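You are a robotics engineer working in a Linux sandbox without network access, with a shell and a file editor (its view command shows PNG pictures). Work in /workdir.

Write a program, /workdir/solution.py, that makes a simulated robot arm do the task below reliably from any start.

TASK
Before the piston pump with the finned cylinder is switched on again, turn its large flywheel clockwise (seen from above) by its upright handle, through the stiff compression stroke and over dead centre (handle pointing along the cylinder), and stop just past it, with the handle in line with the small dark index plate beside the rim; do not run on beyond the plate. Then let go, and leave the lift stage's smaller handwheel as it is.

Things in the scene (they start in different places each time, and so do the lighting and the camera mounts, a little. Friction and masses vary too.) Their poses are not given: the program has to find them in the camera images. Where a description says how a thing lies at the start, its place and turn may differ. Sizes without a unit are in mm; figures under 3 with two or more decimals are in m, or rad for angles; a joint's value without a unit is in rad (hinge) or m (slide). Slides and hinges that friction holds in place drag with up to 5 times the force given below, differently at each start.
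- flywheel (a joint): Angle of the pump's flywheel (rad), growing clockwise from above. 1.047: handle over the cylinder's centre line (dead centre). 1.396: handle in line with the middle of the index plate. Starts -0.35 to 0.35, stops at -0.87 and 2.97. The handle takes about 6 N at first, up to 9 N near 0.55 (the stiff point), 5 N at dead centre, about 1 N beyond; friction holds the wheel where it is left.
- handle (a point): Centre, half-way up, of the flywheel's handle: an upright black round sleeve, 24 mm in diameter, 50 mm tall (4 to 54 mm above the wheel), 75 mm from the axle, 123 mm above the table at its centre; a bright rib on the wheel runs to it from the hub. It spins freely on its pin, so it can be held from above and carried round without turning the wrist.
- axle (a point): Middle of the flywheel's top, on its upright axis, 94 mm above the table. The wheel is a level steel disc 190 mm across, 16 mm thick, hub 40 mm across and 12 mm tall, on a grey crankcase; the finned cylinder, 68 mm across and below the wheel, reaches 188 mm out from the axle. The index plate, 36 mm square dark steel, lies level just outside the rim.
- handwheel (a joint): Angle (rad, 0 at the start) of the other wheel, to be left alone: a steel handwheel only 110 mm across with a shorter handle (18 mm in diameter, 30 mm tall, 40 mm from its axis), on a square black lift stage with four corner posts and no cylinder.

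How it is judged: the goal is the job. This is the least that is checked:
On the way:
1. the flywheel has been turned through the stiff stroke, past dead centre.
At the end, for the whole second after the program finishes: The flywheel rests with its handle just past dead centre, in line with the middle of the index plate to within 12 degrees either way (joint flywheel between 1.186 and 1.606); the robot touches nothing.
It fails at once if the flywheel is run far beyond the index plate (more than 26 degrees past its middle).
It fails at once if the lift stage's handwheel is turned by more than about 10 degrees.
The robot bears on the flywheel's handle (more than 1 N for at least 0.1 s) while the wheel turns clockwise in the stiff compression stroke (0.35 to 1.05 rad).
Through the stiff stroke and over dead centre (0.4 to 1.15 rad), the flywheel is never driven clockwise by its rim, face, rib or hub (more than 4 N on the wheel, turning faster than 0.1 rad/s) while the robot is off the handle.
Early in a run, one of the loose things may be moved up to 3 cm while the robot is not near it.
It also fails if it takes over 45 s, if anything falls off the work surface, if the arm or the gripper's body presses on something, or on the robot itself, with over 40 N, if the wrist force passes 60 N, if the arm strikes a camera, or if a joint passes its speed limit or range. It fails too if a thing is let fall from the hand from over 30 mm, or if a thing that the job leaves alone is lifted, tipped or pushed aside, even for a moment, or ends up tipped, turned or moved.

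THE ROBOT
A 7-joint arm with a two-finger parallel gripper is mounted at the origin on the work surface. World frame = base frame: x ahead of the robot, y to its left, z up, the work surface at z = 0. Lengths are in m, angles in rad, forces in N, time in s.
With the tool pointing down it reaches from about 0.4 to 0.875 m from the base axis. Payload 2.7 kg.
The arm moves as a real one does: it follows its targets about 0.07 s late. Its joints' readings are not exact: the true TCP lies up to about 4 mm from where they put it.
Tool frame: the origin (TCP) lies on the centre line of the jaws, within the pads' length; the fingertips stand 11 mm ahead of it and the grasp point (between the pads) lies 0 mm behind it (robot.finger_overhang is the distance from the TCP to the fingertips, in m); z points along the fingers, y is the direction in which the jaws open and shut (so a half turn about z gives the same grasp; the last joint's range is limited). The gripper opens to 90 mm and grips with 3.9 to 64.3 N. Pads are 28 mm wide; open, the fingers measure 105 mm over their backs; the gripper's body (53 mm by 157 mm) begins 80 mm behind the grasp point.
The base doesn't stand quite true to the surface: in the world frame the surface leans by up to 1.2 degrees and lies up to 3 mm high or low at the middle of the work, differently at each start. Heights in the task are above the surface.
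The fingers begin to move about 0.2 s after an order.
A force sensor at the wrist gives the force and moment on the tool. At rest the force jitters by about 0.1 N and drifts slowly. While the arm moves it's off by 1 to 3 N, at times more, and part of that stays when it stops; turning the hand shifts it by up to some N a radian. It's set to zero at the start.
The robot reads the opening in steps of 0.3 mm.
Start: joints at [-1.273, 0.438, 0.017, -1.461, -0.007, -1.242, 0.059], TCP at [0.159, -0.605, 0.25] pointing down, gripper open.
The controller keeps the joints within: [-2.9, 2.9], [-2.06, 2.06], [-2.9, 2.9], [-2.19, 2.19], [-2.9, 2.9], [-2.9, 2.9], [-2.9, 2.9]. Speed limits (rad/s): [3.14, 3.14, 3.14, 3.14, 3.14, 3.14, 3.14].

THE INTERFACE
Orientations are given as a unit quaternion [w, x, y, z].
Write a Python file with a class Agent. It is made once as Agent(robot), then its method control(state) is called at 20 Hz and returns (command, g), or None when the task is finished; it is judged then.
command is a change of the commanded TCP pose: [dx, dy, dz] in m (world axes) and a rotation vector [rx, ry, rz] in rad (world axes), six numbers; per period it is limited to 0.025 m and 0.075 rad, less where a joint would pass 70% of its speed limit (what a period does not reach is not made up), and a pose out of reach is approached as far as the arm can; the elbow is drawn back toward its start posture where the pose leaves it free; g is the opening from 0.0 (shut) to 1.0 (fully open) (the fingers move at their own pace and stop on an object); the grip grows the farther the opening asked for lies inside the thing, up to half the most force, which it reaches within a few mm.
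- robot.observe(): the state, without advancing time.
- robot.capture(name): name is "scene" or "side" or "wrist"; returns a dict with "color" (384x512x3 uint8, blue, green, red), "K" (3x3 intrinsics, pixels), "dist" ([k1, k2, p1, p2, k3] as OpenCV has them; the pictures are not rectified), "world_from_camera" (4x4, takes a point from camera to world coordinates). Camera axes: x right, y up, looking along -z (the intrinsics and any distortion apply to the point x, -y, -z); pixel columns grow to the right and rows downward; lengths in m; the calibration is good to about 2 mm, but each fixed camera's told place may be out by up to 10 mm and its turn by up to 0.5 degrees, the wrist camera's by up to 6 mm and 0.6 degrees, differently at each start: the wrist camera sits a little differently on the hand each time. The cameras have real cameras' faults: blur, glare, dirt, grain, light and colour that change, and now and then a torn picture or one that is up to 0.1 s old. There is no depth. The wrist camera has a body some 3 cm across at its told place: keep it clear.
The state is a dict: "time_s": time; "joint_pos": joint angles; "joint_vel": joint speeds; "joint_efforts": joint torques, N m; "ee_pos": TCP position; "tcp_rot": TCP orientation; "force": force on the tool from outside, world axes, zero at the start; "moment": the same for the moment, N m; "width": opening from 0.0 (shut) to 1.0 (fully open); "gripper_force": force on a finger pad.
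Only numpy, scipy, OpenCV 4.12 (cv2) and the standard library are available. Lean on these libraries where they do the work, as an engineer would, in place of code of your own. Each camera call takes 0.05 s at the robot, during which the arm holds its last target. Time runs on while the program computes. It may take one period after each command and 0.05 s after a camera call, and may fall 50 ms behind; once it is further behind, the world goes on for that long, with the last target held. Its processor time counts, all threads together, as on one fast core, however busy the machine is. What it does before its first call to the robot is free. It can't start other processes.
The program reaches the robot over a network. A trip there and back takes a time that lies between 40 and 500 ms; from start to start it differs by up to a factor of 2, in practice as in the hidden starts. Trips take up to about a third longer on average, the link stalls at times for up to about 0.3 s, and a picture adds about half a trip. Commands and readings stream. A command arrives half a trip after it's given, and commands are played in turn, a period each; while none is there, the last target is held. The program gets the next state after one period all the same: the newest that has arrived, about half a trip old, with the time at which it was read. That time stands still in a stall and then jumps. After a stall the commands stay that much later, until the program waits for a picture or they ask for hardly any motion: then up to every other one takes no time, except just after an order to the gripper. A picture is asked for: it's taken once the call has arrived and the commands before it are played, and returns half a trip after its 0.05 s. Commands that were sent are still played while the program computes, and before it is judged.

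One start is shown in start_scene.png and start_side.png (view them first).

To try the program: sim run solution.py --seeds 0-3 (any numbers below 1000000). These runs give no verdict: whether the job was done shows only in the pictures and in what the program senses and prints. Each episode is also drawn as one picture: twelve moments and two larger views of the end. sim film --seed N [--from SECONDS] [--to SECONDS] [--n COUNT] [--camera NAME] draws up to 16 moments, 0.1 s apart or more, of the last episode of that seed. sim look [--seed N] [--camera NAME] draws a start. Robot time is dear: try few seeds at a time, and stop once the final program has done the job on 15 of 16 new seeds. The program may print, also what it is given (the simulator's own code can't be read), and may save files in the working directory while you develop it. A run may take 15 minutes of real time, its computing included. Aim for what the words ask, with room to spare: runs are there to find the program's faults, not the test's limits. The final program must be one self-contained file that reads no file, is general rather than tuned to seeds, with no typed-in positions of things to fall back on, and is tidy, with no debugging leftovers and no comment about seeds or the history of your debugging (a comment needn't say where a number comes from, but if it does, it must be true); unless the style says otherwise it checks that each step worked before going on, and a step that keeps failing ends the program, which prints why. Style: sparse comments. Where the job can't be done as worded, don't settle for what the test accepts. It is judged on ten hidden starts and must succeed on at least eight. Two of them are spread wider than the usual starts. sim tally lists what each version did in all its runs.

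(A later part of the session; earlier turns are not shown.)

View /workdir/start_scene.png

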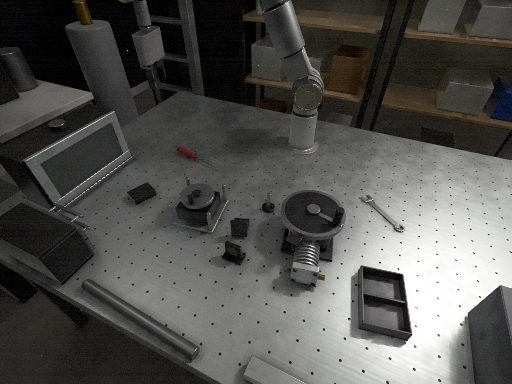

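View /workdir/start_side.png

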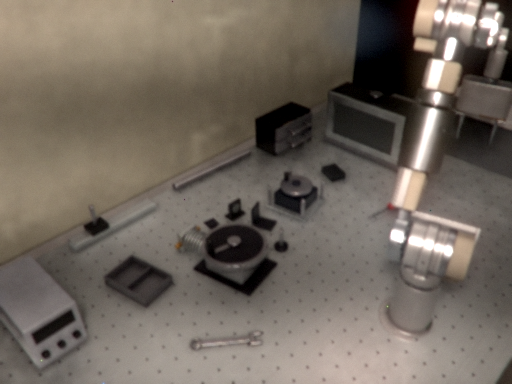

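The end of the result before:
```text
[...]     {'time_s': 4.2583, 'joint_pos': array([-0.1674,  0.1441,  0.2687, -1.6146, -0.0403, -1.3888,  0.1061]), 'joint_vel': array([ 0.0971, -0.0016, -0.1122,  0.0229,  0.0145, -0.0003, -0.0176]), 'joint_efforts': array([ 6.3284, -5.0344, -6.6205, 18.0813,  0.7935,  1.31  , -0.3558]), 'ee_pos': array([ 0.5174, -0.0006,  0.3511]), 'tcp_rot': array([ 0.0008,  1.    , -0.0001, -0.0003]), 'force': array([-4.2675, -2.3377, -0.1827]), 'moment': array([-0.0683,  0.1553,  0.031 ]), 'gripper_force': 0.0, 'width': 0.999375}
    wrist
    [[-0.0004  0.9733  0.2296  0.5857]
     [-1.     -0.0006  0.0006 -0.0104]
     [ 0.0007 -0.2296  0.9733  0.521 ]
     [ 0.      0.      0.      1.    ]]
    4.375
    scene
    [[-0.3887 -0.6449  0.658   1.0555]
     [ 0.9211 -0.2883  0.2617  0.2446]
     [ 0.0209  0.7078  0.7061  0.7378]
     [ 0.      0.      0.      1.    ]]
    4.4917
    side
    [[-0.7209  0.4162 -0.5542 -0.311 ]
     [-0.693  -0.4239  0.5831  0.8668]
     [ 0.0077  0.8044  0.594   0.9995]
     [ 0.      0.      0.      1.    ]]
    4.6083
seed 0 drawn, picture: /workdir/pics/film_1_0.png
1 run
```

```bash
cd /workdir; python3 -c "
import cv2,numpy as np,pickle,glob
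L=pickle.load(open(glob.glob('data/probe_*')[0],'rb'))
cv2.imwrite('m.png',np.vstack([cv2.resize(L[3][1]['color'],None,fx=2,fy=2,interpolation=cv2.INTER_CUBIC),np.hstack([L[4][1]['color'],L[5][1]['color']])]))"
```

View /workdir/m.png

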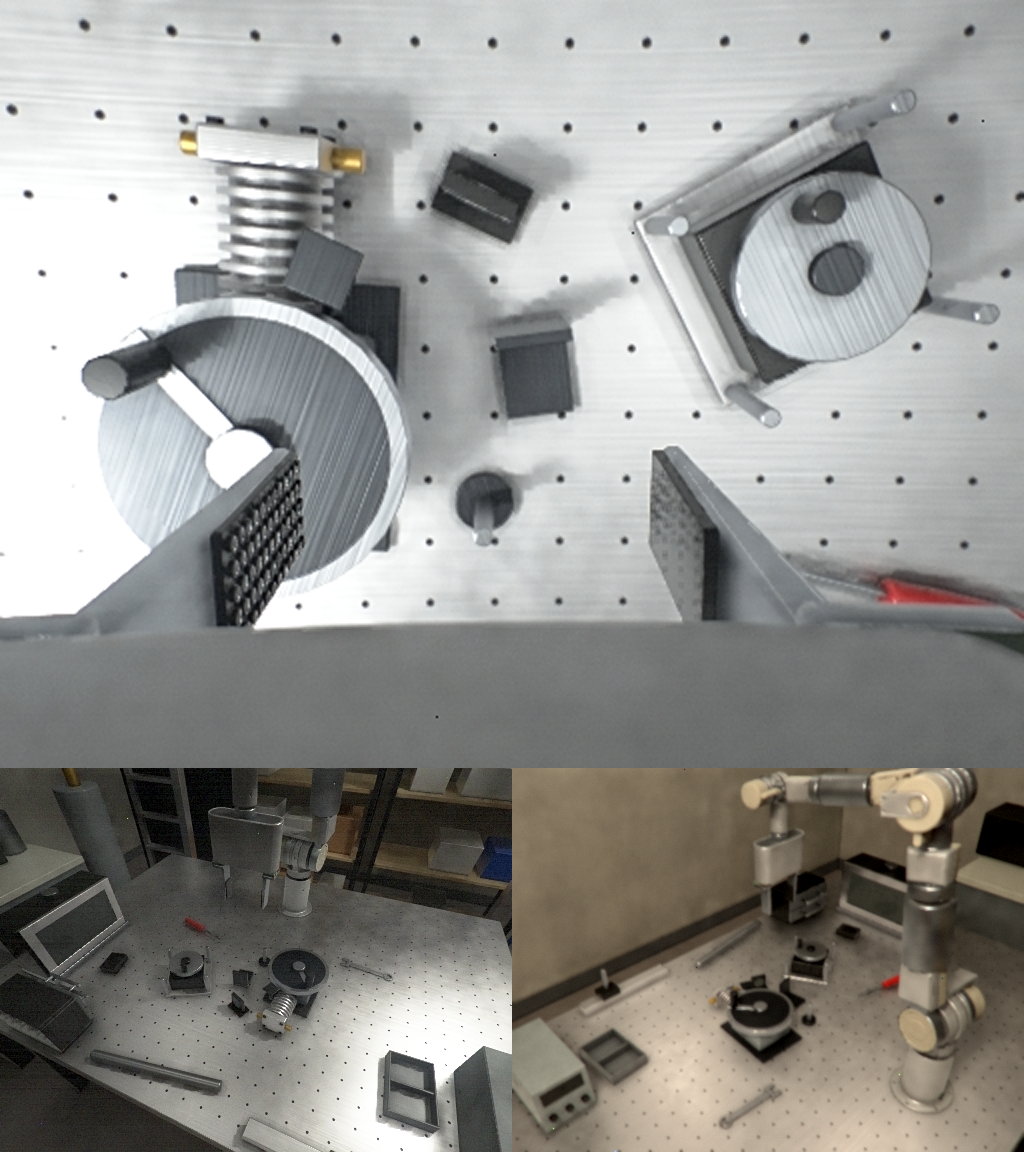

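```bash
cd /workdir; mkdir -p looks; time (for s in $(seq 0 29); do for c in scene side; do f=$(sim look --seed $s --camera $c | sed 's/picture: //'); mv $f looks/${c}_$s.png; done; done); ls looks | wc -l
cat > coarse_test.py <<'E'
import cv2,numpy as np,pickle,glob,time
L=pickle.load(open(glob.glob('data/probe_*')[0],'rb'))
cal={n:c for n,c,_ in L[:2]}
def project(shot,P):
    T=shot['world_from_camera']; q=(P-T[:3,3])@T[:3,:3]
    x,y=q[...,0]/-q[...,2],q[...,1]/q[...,2]
    k1,k2,p1,p2,k3=shot['dist']; r2=x*x+y*y; f=1+r2*(k1+r2*(k2+r2*k3)); K=shot['K']
    return np.stack([K[0,0]*x*f+K[0,2],K[1,1]*y*f+K[1,2]],-1)
res=0.003
xs=np.arange(0.2,1.0,res); ys=np.arange(-0.65,0.65,res)
X,Y=np.meshgrid(xs,ys,indexing='ij')
def ring(r):
    n=int(r/res)+3; a,b=np.mgrid[-n:n+1,-n:n+1]*res
    w=np.exp(-0.5*((np.hypot(a,b)-r)/res*1.3)**2); w/=w.sum(); t=np.arctan2(b,a)
    return w,t
def score(shot):
    uv=project(shot,np.dstack([X,Y,0*X+0.094])).astype('f4')
    g=cv2.GaussianBlur(cv2.cvtColor(shot['color'],cv2.COLOR_BGR2GRAY).astype('f4'),(0,0),0.7)
    top=cv2.remap(np.log(g+15),uv[...,0],uv[...,1],cv2.INTER_LINEAR,borderMode=cv2.BORDER_REPLICATE)
    gx=cv2.Sobel(top,-1,0,1)/8; gy=cv2.Sobel(top,-1,1,0)/8
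    m2=gx*gx+gy*gy+0.03**2
    c,s=(gx*gx-gy*gy)/m2,2*gx*gy/m2
    S=0
    for r in (0.095,0.085):
        w,t=ring(r)
        S=S+cv2.filter2D(c,-1,w*np.cos(2*t))+cv2.filter2D(s,-1,w*np.sin(2*t))
    return S/2,top
tiles=[]
for seed in range(30):
    out=[]
    for n in cal:
        sh=dict(cal[n],color=cv2.imread(f'looks/{n}_{seed}.png'))
        t0=time.time();S,top=score(sh);dt=time.time()-t0
        i,j=np.unravel_index(S.argmax(),S.shape); S2=S.copy(); cv2.circle(S2,(j,i),20,0,-1)
        out.append(f'{n} {xs[i]:.3f} {ys[j]:.3f} s={S.max():.2f} next={S2.max():.2f} {dt:.3f}')
        if n=='scene':
            tiles.append(cv2.resize(cv2.normalize(cv2.getRectSubPix(top,(130,130),(float(j),float(i+10))),None,0,255,cv2.NORM_MINMAX).astype('u1')[::-1,::-1],(260,260)))
    print(seed,*out)
cv2.imwrite('m.png',np.vstack([np.hstack(tiles[i:i+6]) for i in range(0,30,6)]))
E
python3 coarse_test.py
```

View /workdir/m.png

```text
60
0 scene 0.434 0.142 s=0.78 next=0.34 0.043 side 0.425 0.163 s=0.61 next=0.32 0.032
1 scene 0.488 -0.143 s=0.64 next=0.37 0.035 side 0.467 -0.119 s=0.67 next=0.38 0.032
2 scene 0.530 0.166 s=0.74 next=0.32 0.033 side 0.527 0.172 s=0.73 next=0.35 0.033
3 scene 0.593 -0.287 s=0.70 next=0.27 0.035 side 0.572 -0.239 s=0.61 next=0.29 0.035
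4 scene 0.599 0.109 s=0.64 next=0.37 0.032 side 0.584 0.157 s=0.62 next=0.35 0.034
5 scene 0.458 -0.128 s=0.71 next=0.33 0.032 side 0.449 -0.098 s=0.65 next=0.28 0.031
6 scene 0.431 0.244 s=0.55 next=0.32 0.032 side 0.428 0.286 s=0.70 next=0.38 0.033
7 scene 0.482 -0.095 s=0.76 next=0.34 0.031 side 0.521 -0.131 s=0.70 next=0.36 0.030
8 scene 0.440 0.220 s=0.65 next=0.33 0.031 side 0.386 0.223 s=0.72 next=0.39 0.030
9 scene 0.632 -0.107 s=0.71 next=0.31 0.029 side 0.593 -0.086 s=0.62 next=0.37 0.031
10 scene 0.506 0.163 s=0.69 next=0.38 0.030 side 0.506 0.187 s=0.58 next=0.29 0.030
11 scene 0.527 0.244 s=0.80 next=0.33 0.030 side 0.539 0.235 s=0.59 next=0.30 0.027
12 scene 0.644 -0.095 s=0.67 next=0.33 0.028 side 0.620 -0.116 s=0.60 next=0.44 0.029
13 scene 0.476 -0.131 s=0.63 next=0.26 0.027 side 0.410 -0.110 s=0.65 next=0.36 0.027
14 scene 0.566 -0.155 s=0.67 next=0.31 0.027 side 0.548 -0.095 s=0.66 next=0.47 0.025
15 scene 0.488 0.103 s=0.76 next=0.36 0.025 side 0.458 0.118 s=0.71 next=0.39 0.026
16 scene 0.443 -0.104 s=0.59 next=0.28 0.026 side 0.470 -0.134 s=0.73 next=0.47 0.025
17 scene 0.482 0.199 s=0.80 next=0.33 0.025 side 0.473 0.211 s=0.72 next=0.42 0.024
18 scene 0.587 -0.128 s=0.70 next=0.32 0.025 side 0.548 -0.116 s=0.61 next=0.30 0.025
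19 scene 0.500 -0.269 s=0.73 next=0.30 0.025 side 0.458 -0.257 s=0.61 next=0.44 0.025
20 scene 0.434 -0.245 s=0.67 next=0.32 0.027 side 0.440 -0.263 s=0.67 next=0.43 0.028
21 scene 0.572 0.223 s=0.51 next=0.27 0.027 side 0.554 0.256 s=0.55 next=0.41 0.026
22 scene 0.641 -0.110 s=0.57 next=0.28 0.028 side 0.599 -0.119 s=0.63 next=0.34 0.027
23 scene 0.503 0.286 s=0.69 next=0.32 0.026 side 0.485 0.247 s=0.64 next=0.37 0.028
24 scene 0.554 -0.176 s=0.69 next=0.30 0.027 side 0.563 -0.197 s=0.62 next=0.36 0.027
25 scene 0.647 0.130 s=0.71 next=0.29 0.028 side 0.605 0.133 s=0.71 next=0.40 0.027
26 scene 0.632 0.169 s=0.73 next=0.30 0.028 side 0.581 0.166 s=0.61 next=0.36 0.028
27 scene 0.434 -0.188 s=0.59 next=0.31 0.026 side 0.389 -0.245 s=0.67 next=0.40 0.028
28 scene 0.545 0.142 s=0.73 next=0.32 0.028 side 0.530 0.142 s=0.58 next=0.39 0.027
29 scene 0.545 0.307 s=0.62 next=0.24 0.027 side 0.518 0.286 s=0.65 next=0.37 0.027

real	1m10.203s
user	0m2.052s
sys	0m0.655s
```

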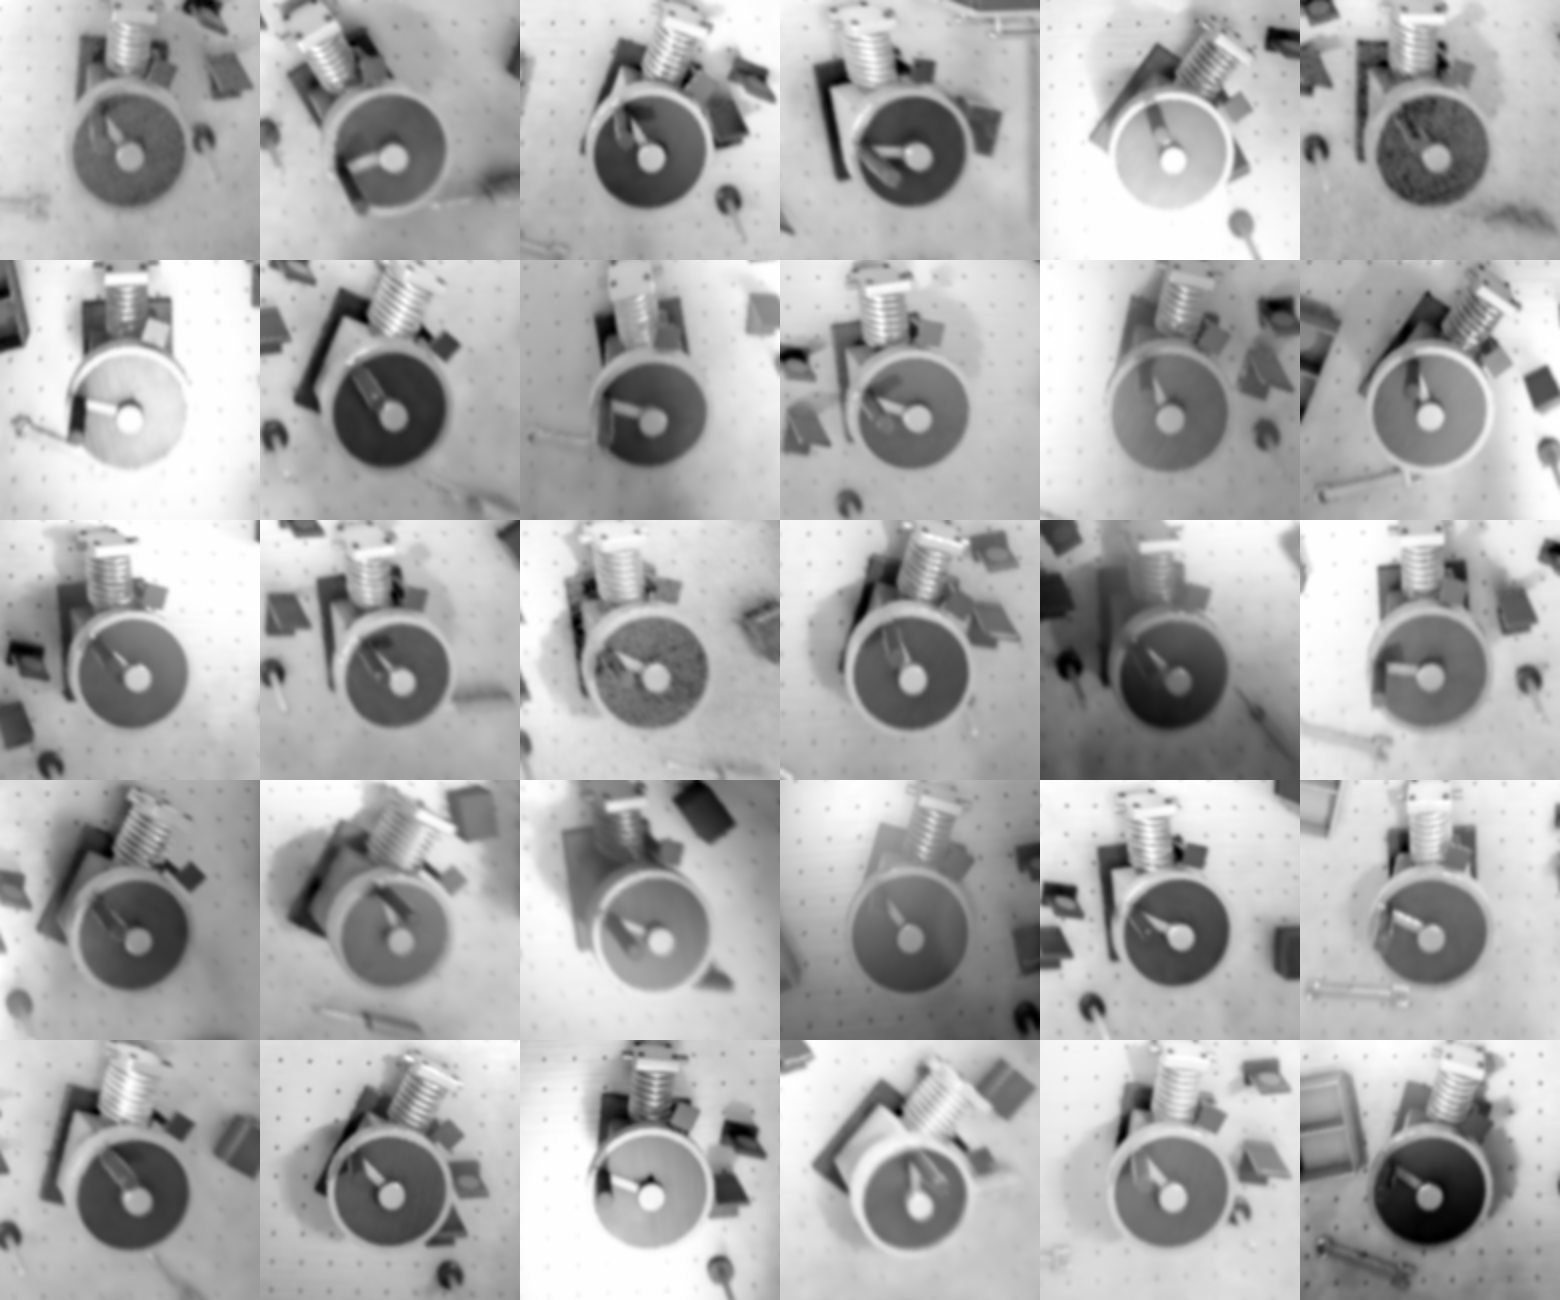

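```bash
cd /workdir; cat > probe2.py <<'E'
import numpy as np, pickle, time, cv2
from scipy.spatial.transform import Rotation as R
np.set_printoptions(precision=4,suppress=True,linewidth=150)
src=open('coarse_test.py').read()
exec(src[src.index('def project'):src.index('tiles=[]')])
def yaw_of(st):
    m=R.from_quat(st['tcp_rot'],scalar_first=True).as_matrix(); return np.arctan2(m[1,0],m[0,0])
class Agent:
    def __init__(s,robot):
        s.r=robot; s.g=s.run(); s.log=[]
    def control(s,st):
        s.st=st
        return next(s.g,None)
    def cap(s,n):
        c=s.r.capture(n); s.log.append((n,c,s.r.observe())); return c
    def move(s,q):
        d=np.array(q)-s.p
        N=int(max(np.linalg.norm(d[:3])/0.4,abs(d[3])/1.3,0.3)*1.5*20)+1
        u=np.linspace(0,1,N+1);u=u*u*(3-2*u)
        for du in np.diff(u): yield np.r_[d[:3]*du,0,0,d[3]*du],1.0
        s.p=np.array(q)
        for i in range(8): yield np.zeros(6),1.0
    def run(s):
        s.p=np.r_[s.st['ee_pos'],yaw_of(s.st)]
        cs=[]
        for n in ('scene','side'):
            S,_=score(s.cap(n)); i,j=np.unravel_index(S.argmax(),S.shape); cs.append([xs[i],ys[j]])
        print(cs); c=np.mean(cs,0)
        for yaw,z in ((-0.8,.33),(0,.33),(0.8,.33),(1.6,.33),(1.6,.25)):
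            yield from s.move(np.r_[c-0.04*np.array([np.cos(yaw),np.sin(yaw)]),z,yaw])
            s.cap('wrist'); o=s.r.observe(); print(round(o['time_s'],2),s.p,o['ee_pos']-s.p[:3],round(yaw_of(o)-yaw,4),o['joint_pos'],o['force'])
        pickle.dump(s.log,open(f'data/p2_{time.time_ns()}.pkl','wb'))
E
for s in 6 16 27 1; do sim run probe2.py --seeds $s; done
python3 -c "
import cv2,numpy as np,pickle,glob
rows=[]
for f in sorted(glob.glob('data/p2_*')):
    L=pickle.load(open(f,'rb')); rows.append(np.hstack([L[i][1]['color'] for i in (2,3,5,6)]))
cv2.imwrite('m.png',np.vstack(rows))"
```

View /workdir/m.png

```text
seed 6: ran (11.25 s)
  peaks (forces smoothed over 0.04 s; joint_speed as a share of its limit): {'wrist_N': 2.84, 'joint_speed': 0.43}
  printed:
    [[np.float64(0.44600000000000023), np.float64(0.2530000000000008)], [np.float64(0.45200000000000023), np.float64(0.2560000000000008)]]
    4.43 [ 0.4211  0.2832  0.33   -0.8   ] [ 0.0004 -0.0009  0.001 ] -0.001 [ 0.2268  0.1081  0.4868 -1.7093 -0.0533 -1.3366  1.5246] [-1.2286  0.1506  0.0647]
    5.92 [0.409  0.2545 0.33   0.    ] [-0.     -0.0008  0.0006] -0.0 [ 0.3628  0.0792  0.2863 -1.7365 -0.0237 -1.3307  0.6539] [-2.8144 -0.8114  0.0244]
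    7.4 [0.4211 0.2258 0.33   0.8   ] [-0.0002 -0.0006  0.0014] -0.0 [ 0.4181  0.0864  0.1556 -1.7259 -0.0141 -1.3291 -0.2234] [-3.2235 -2.5138  0.1979]
    8.88 [0.4502 0.2145 0.33   1.6   ] [ 0.0005 -0.0007  0.001 ] -0.001 [ 0.4209  0.1365  0.1004 -1.6698 -0.0141 -1.335  -1.0754] [-2.4542 -3.9586  0.0504]
    9.93 [0.4502 0.2145 0.25   1.6   ] [ 0.0005 -0.0004  0.0017] 0.0001 [ 0.4685  0.195   0.0481 -1.7926 -0.0109 -1.1529 -1.0799] [-2.3728 -4.0919  0.098 ]
seed 6 drawn, picture: /workdir/pics/film_2_6.png
1 run
seed 16: ran (9.65 s)
  peaks (forces smoothed over 0.04 s; joint_speed as a share of its limit): {'wrist_N': 1.66, 'joint_speed': 0.43}
  printed:
    [[np.float64(0.45800000000000024), np.float64(-0.10699999999999954)], [np.float64(0.46100000000000024), np.float64(-0.14299999999999957)]]
    2.92 [ 0.4316 -0.0963  0.33   -0.8   ] [ 0.0001 -0.0001  0.0008] -0.0001 [-0.3843  0.0059  0.2445 -1.8129 -0.0009 -1.3229  0.6604] [ 1.2487  0.2791 -0.0972]
    4.38 [ 0.4195 -0.125   0.33    0.    ] [ 0.0001 -0.0004  0.0009] -0.0002 [-0.3066  0.0181  0.0935 -1.8002 -0.0016 -1.3234 -0.2125] [ 1.8596  1.5462 -0.0181]
    5.85 [ 0.4316 -0.1537  0.33    0.8   ] [-0.0003 -0.0014  0.001 ] -0.0014 [-0.2978  0.068   0.0267 -1.7475 -0.0028 -1.326  -1.0691] [ 1.5966  3.2163 -0.056 ]
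    7.32 [ 0.4607 -0.165   0.33    1.6   ] [0.0008 0.0005 0.0009] 0.0027 [-0.3065  0.1288  0.0351 -1.6794 -0.0044 -1.3334 -1.8735] [ 0.2667  3.9472 -0.008 ]
    8.33 [ 0.4607 -0.165   0.25    1.6   ] [ 0.0005 -0.0009  0.0016] 0.0005 [-0.2744  0.1866 -0.0035 -1.8048 -0.0004 -1.1493 -1.8782] [0.0097 4.0415 0.1431]
seed 16 drawn, picture: /workdir/pics/film_3_16.png
1 run
seed 27: ran (9.52 s)
  peaks (forces smoothed over 0.04 s; joint_speed as a share of its limit): {'wrist_N': 1.65, 'joint_speed': 0.43}
  printed:
    [[np.float64(0.4190000000000002), np.float64(-0.20899999999999963)], [np.float64(0.37100000000000016), np.float64(-0.21199999999999963)]]
    2.52 [ 0.3671 -0.1818  0.33   -0.8   ] [0.0001 0.0004 0.0019] -0.0002 [-0.5714 -0.0541  0.1854 -1.8691  0.0117 -1.3228  0.411 ] [0.1948 0.9626 0.0145]
    3.99 [ 0.355  -0.2105  0.33    0.    ] [ 0.0001 -0.0003  0.0009] -0.0004 [-0.4913 -0.0235  0.0342 -1.8419  0.0014 -1.323  -0.4571] [-0.723   2.3332  0.0315]
    5.59 [ 0.3671 -0.2392  0.33    0.8   ] [-0.001  -0.0018  0.001 ] -0.0031 [-0.4838  0.0357 -0.0234 -1.7822  0.     -1.324  -1.3042] [-2.0018  2.5225  0.0431]
    7.06 [ 0.3962 -0.2505  0.33    1.6   ] [-0.0011 -0.0021  0.0013] -0.0032 [-0.4866  0.094  -0.0123 -1.7188  0.     -1.3281 -2.0957] [-3.3547  1.7298  0.1859]
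    8.2 [ 0.3962 -0.2505  0.25    1.6   ] [ 0.0002 -0.0004  0.0007] 0.0004 [-0.4618  0.1536 -0.0363 -1.8477  0.006  -1.1411 -2.1006] [-3.2114  1.7498  0.0235]
seed 27 drawn, picture: /workdir/pics/film_4_27.png
1 run
seed 1: ran (9.74 s)
  peaks (forces smoothed over 0.04 s; joint_speed as a share of its limit): {'wrist_N': 2.53, 'joint_speed': 0.43}
  printed:
    [[np.float64(0.49100000000000027), np.float64(-0.12499999999999956)], [np.float64(0.46400000000000025), np.float64(-0.11299999999999955)]]
    3.02 [ 0.4496 -0.0903  0.33   -0.8   ] [ 0.0001 -0.0003  0.0008] -0.0015 [-0.3635  0.0381  0.2492 -1.7798 -0.0095 -1.3248  0.6894] [ 0.8493  1.1878 -0.0612]
    4.48 [ 0.4375 -0.119   0.33    0.    ] [-0.     -0.0009  0.001 ] 0.0003 [-0.2998  0.0466  0.1114 -1.7703 -0.0069 -1.325  -0.1871] [ 0.8664  3.3238 -0.1096]
    5.94 [ 0.4496 -0.1477  0.33    0.8   ] [-0.0002 -0.0013  0.001 ] -0.0011 [-0.297   0.0942  0.0514 -1.7185 -0.0059 -1.3289 -1.0433] [-0.7063  4.8522  0.0397]
    7.41 [ 0.4787 -0.159   0.33    1.6   ] [0.0007 0.0007 0.0009] 0.0016 [-0.3072  0.1544  0.0605 -1.6491 -0.0078 -1.3383 -1.8472] [-2.8786  4.5237  0.0759]
    8.42 [ 0.4787 -0.159   0.25    1.6   ] [ 0.0005 -0.0017  0.0019] 0.0015 [-0.2713  0.2114  0.0178 -1.7727 -0.0078 -1.1562 -1.8523] [-2.7613  4.7634  0.1691]
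seed 1 drawn, picture: /workdir/pics/film_5_1.png
1 run
```

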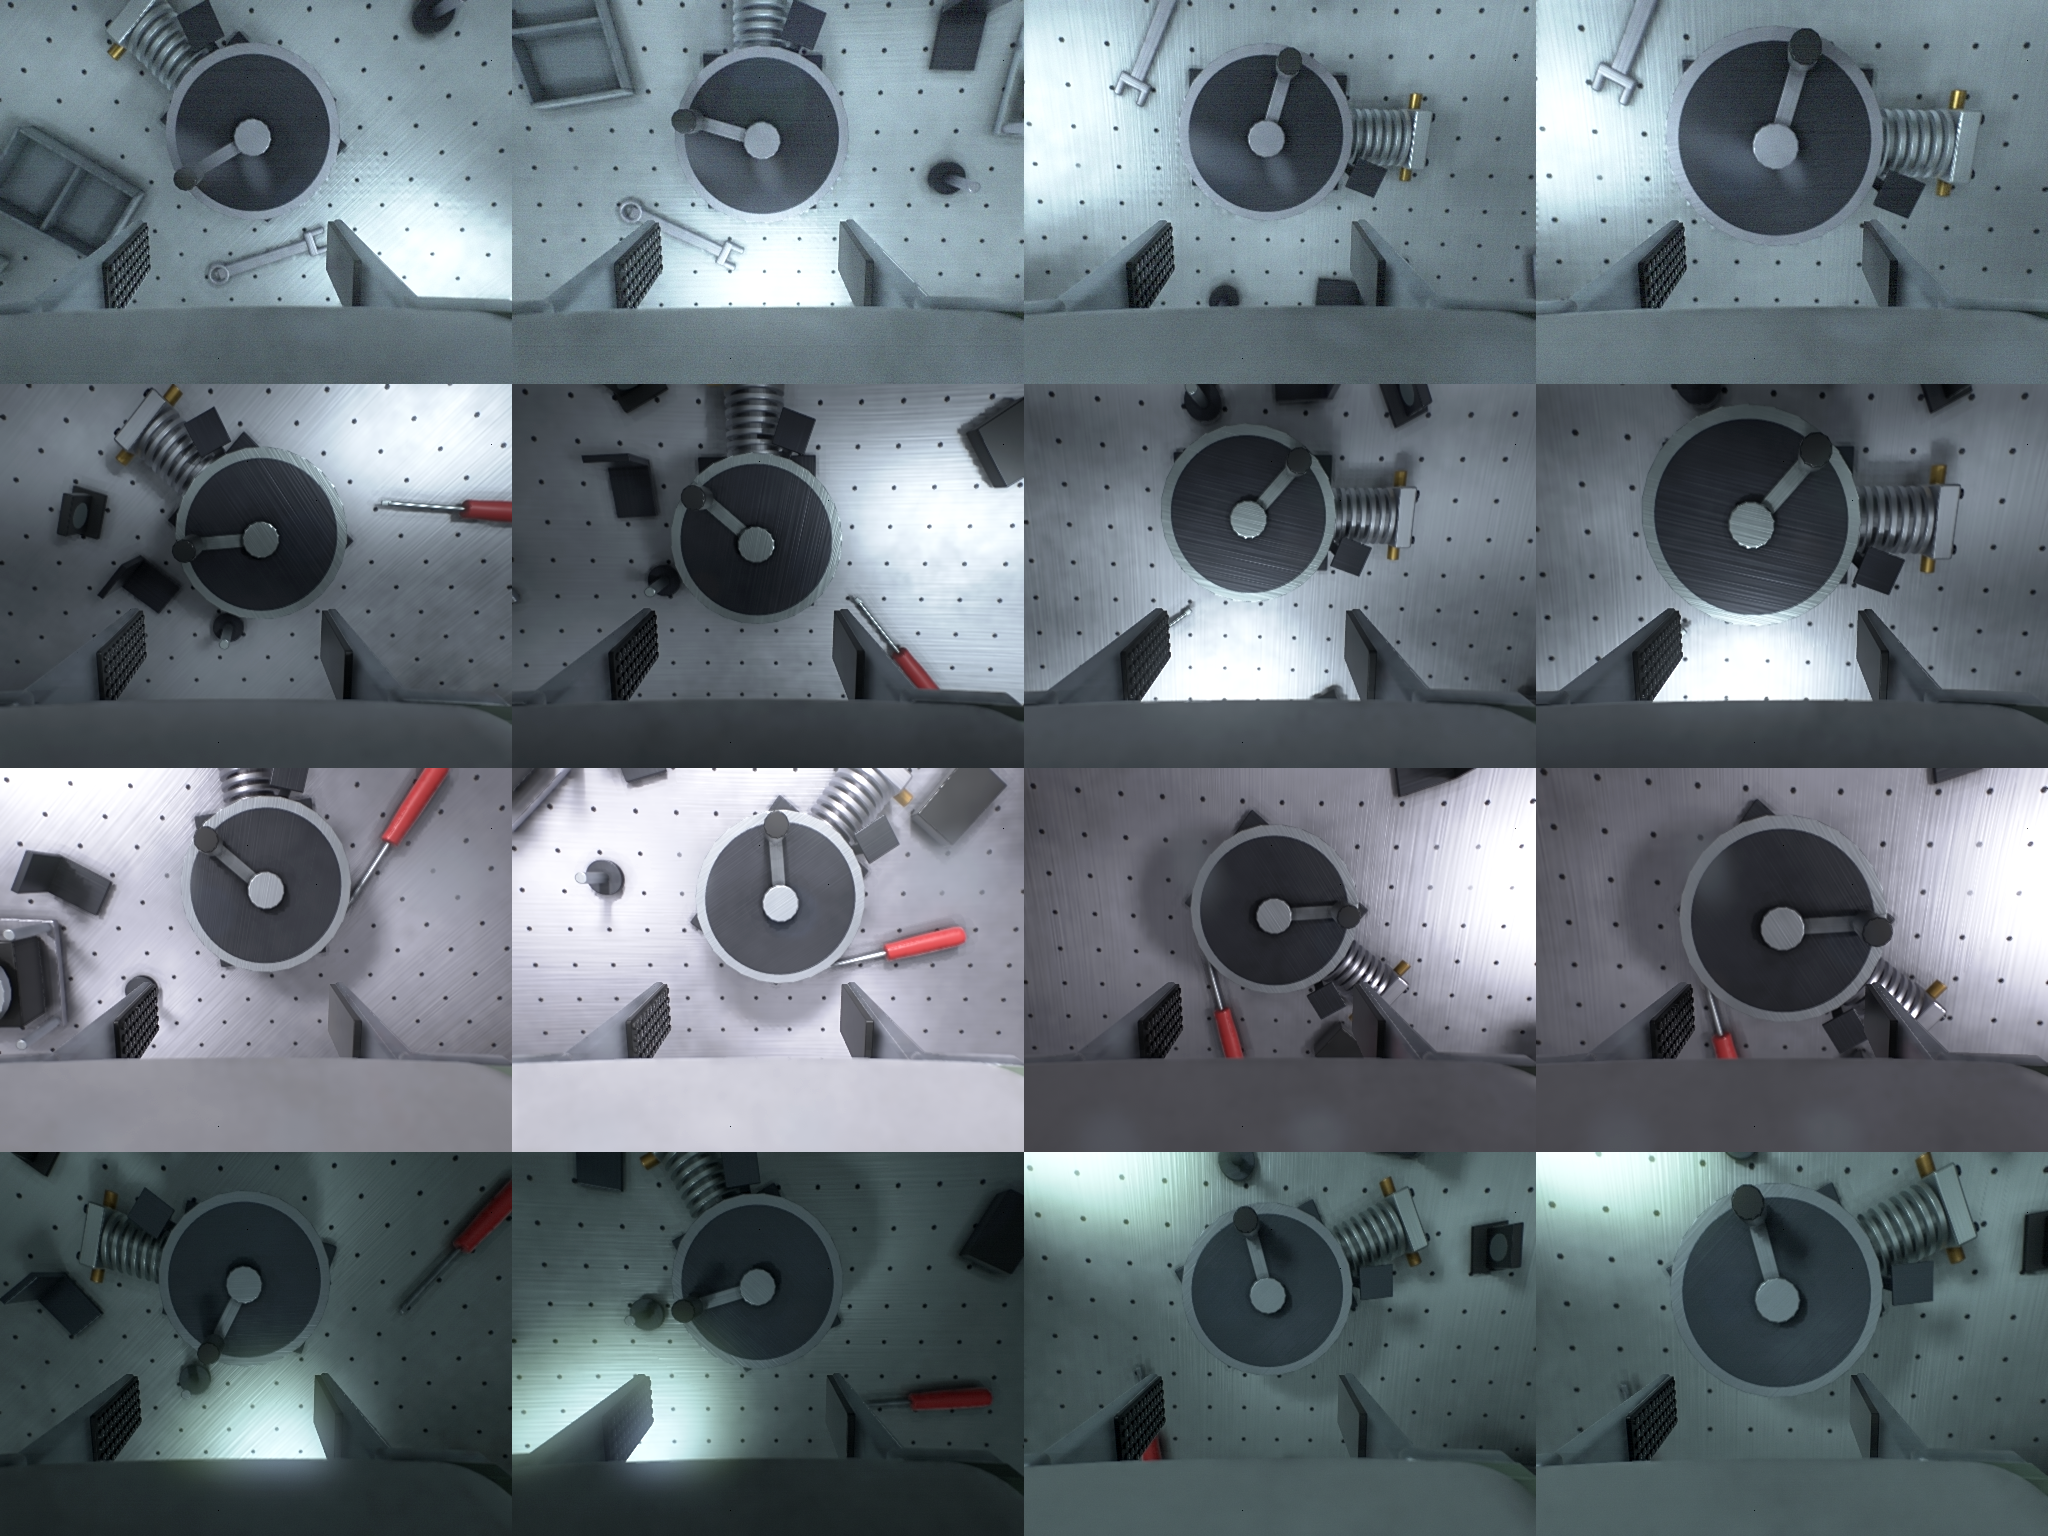

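```bash
cd /workdir; cat > geo.py <<'E'
import cv2,numpy as np,pickle,glob
from scipy.optimize import least_squares
from scipy.ndimage import map_coordinates
np.set_printoptions(precision=4,suppress=True,linewidth=150)
src=open('coarse_test.py').read()
exec(src[src.index('def project'):src.index('tiles=[]')])
def gray(sh): return cv2.GaussianBlur(cv2.cvtColor(sh['color'],cv2.COLOR_BGR2GRAY).astype('f4'),(0,0),0.7)
def samp(sh,g,P):
    uv=project(sh,P); return map_coordinates(g,[uv[...,1],uv[...,0]],order=1,mode='nearest')
def fit(sh):
    S,_=score(sh); i,j=np.unravel_index(S.argmax(),S.shape); c=np.array([xs[i],ys[j],.094]); g=np.log(gray(sh)+10)
    a=np.linspace(0,2*np.pi,120,endpoint=False); U=np.c_[np.cos(a),np.sin(a),0*a]
    rs=np.arange(.077,.092,.0002)
    for it in range(3):
        pr=samp(sh,g,c+U[:,None]*rs[None,:,None]); d=pr[:,8:]-pr[:,:-8]; r=rs[4:-4][d.argmax(1)]
        P=U*r[:,None]
        o=least_squares(lambda x:np.hypot(*(P[:,:2]-x[:2]).T)-x[2],[0,0,.085],loss='cauchy',f_scale=.0005)
        c[:2]+=o.x[:2]
    rs=np.arange(.090,.102,.0002); pr=samp(sh,g,c+U[:,None]*rs[None,:,None]); d=abs(pr[:,8:]-pr[:,:-8]).mean(0)
    return c,o.x[2],rs[4:-4][d.argmax()],np.mean(abs(o.fun)<.001)
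if __name__=='__main__':
  rows=[]
  for f in sorted(glob.glob('data/p2_*')):
    L=pickle.load(open(f,'rb')); row=[];A=[];B=[]
    for (n,sh,st),yaw in zip(L[2:],(-.8,0,.8,1.6,1.6)):
        c,ri,ro,inl=fit(sh); print(c,f'{ri:.4f} {ro:.4f} {inl:.2f}',sh['world_from_camera'][:3,3]-c)
        A.append(np.c_[np.eye(2),[[np.cos(yaw),-np.sin(yaw)],[np.sin(yaw),np.cos(yaw)]]]);B.append(c[:2])
        a,b=np.mgrid[.2:-.2:-.0008,.2:-.2:-.0008]
        uv=project(sh,np.dstack([a,b,0*a])+c).astype('f4')
        t=cv2.remap(sh['color'],uv[...,0],uv[...,1],cv2.INTER_CUBIC); row.append(cv2.convertScaleAbs(t,alpha=130/t.mean()))
    A=np.vstack(A[:4]);B=np.hstack(B[:4]);x=np.linalg.lstsq(A,B)[0];print('c,b',x,'res mm',(A@x-B)*1000)
    rows.append(np.hstack([row[i] for i in (0,2,3,4)]))
  cv2.imwrite('m.png',np.vstack(rows))
E
python3 geo.py
```

View /workdir/m.png

```text
[0.4426 0.2524 0.094 ] 0.0851 0.0962 0.97 [ 0.0187 -0.0258  0.4065]
[0.4419 0.251  0.094 ] 0.0851 0.0962 0.96 [ 0.0357 -0.0068  0.4061]
[0.4425 0.2496 0.094 ] 0.0852 0.0964 0.95 [0.0324 0.0173 0.4073]
[0.4441 0.2491 0.094 ] 0.0851 0.0964 0.95 [0.0146 0.0329 0.4064]
[0.4446 0.2492 0.094 ] 0.0856 0.0966 0.96 [0.0141 0.0333 0.3272]
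c,b [ 0.4439  0.2511 -0.002  -0.    ] res mm [-0.0532  0.0294  0.0572  0.0175  0.0546 -0.0283 -0.0586 -0.0185]
[ 0.4327 -0.1187  0.094 ] 0.0849 0.0962 0.95 [ 0.0392 -0.0335  0.4062]
[ 0.4307 -0.1217  0.094 ] 0.0849 0.0962 0.95 [ 0.0569 -0.0137  0.4064]
[ 0.4316 -0.1254  0.094 ] 0.0850 0.0962 0.96 [0.0544 0.0121 0.4064]
[ 0.4349 -0.1275  0.094 ] 0.0850 0.0962 0.96 [0.034  0.0305 0.4064]
[ 0.4347 -0.1276  0.094 ] 0.0854 0.0964 0.95 [0.0347 0.0303 0.3271]
c,b [ 0.4355 -0.1226 -0.0048  0.0008] res mm [ 0.0549  0.0797  0.0011 -0.085  -0.0174 -0.0838 -0.0385  0.089 ]
[ 0.3903 -0.2329  0.094 ] 0.0825 0.0932 0.95 [ 0.0165 -0.004   0.408 ]
[ 0.3943 -0.2333  0.094 ] 0.0825 0.0932 0.96 [0.0289 0.0125 0.4064]
[ 0.3973 -0.2308  0.094 ] 0.0824 0.0934 0.95 [0.0238 0.0319 0.4064]
[ 0.3976 -0.227   0.094 ] 0.0824 0.0932 0.94 [0.0057 0.043  0.4066]
[ 0.3972 -0.2273  0.094 ] 0.0822 0.0926 0.94 [0.0074 0.0448 0.3262]
c,b [ 0.3928 -0.2285  0.0014 -0.0048] res mm [ 0.0552  0.0062 -0.0514 -0.032  -0.0173 -0.014   0.0134  0.0398]
[ 0.4808 -0.1179  0.094 ] 0.0837 0.0942 0.96 [ 0.0091 -0.0284  0.4062]
[ 0.4759 -0.1186  0.094 ] 0.0838 0.0944 0.96 [ 0.0297 -0.0111  0.4064]
[ 0.4732 -0.1227  0.094 ] 0.0838 0.0944 0.95 [0.0309 0.0155 0.4064]
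[ 0.4743 -0.1276  0.094 ] 0.0838 0.0944 0.96 [0.013  0.0377 0.4064]
[ 0.4745 -0.1276  0.094 ] 0.0839 0.0944 0.95 [0.0127 0.036  0.327 ]
c,b [ 0.4794 -0.124  -0.0035  0.0053] res mm [ 0.032   0.0742  0.0142 -0.0704 -0.0006 -0.0694 -0.0456  0.0656]
```

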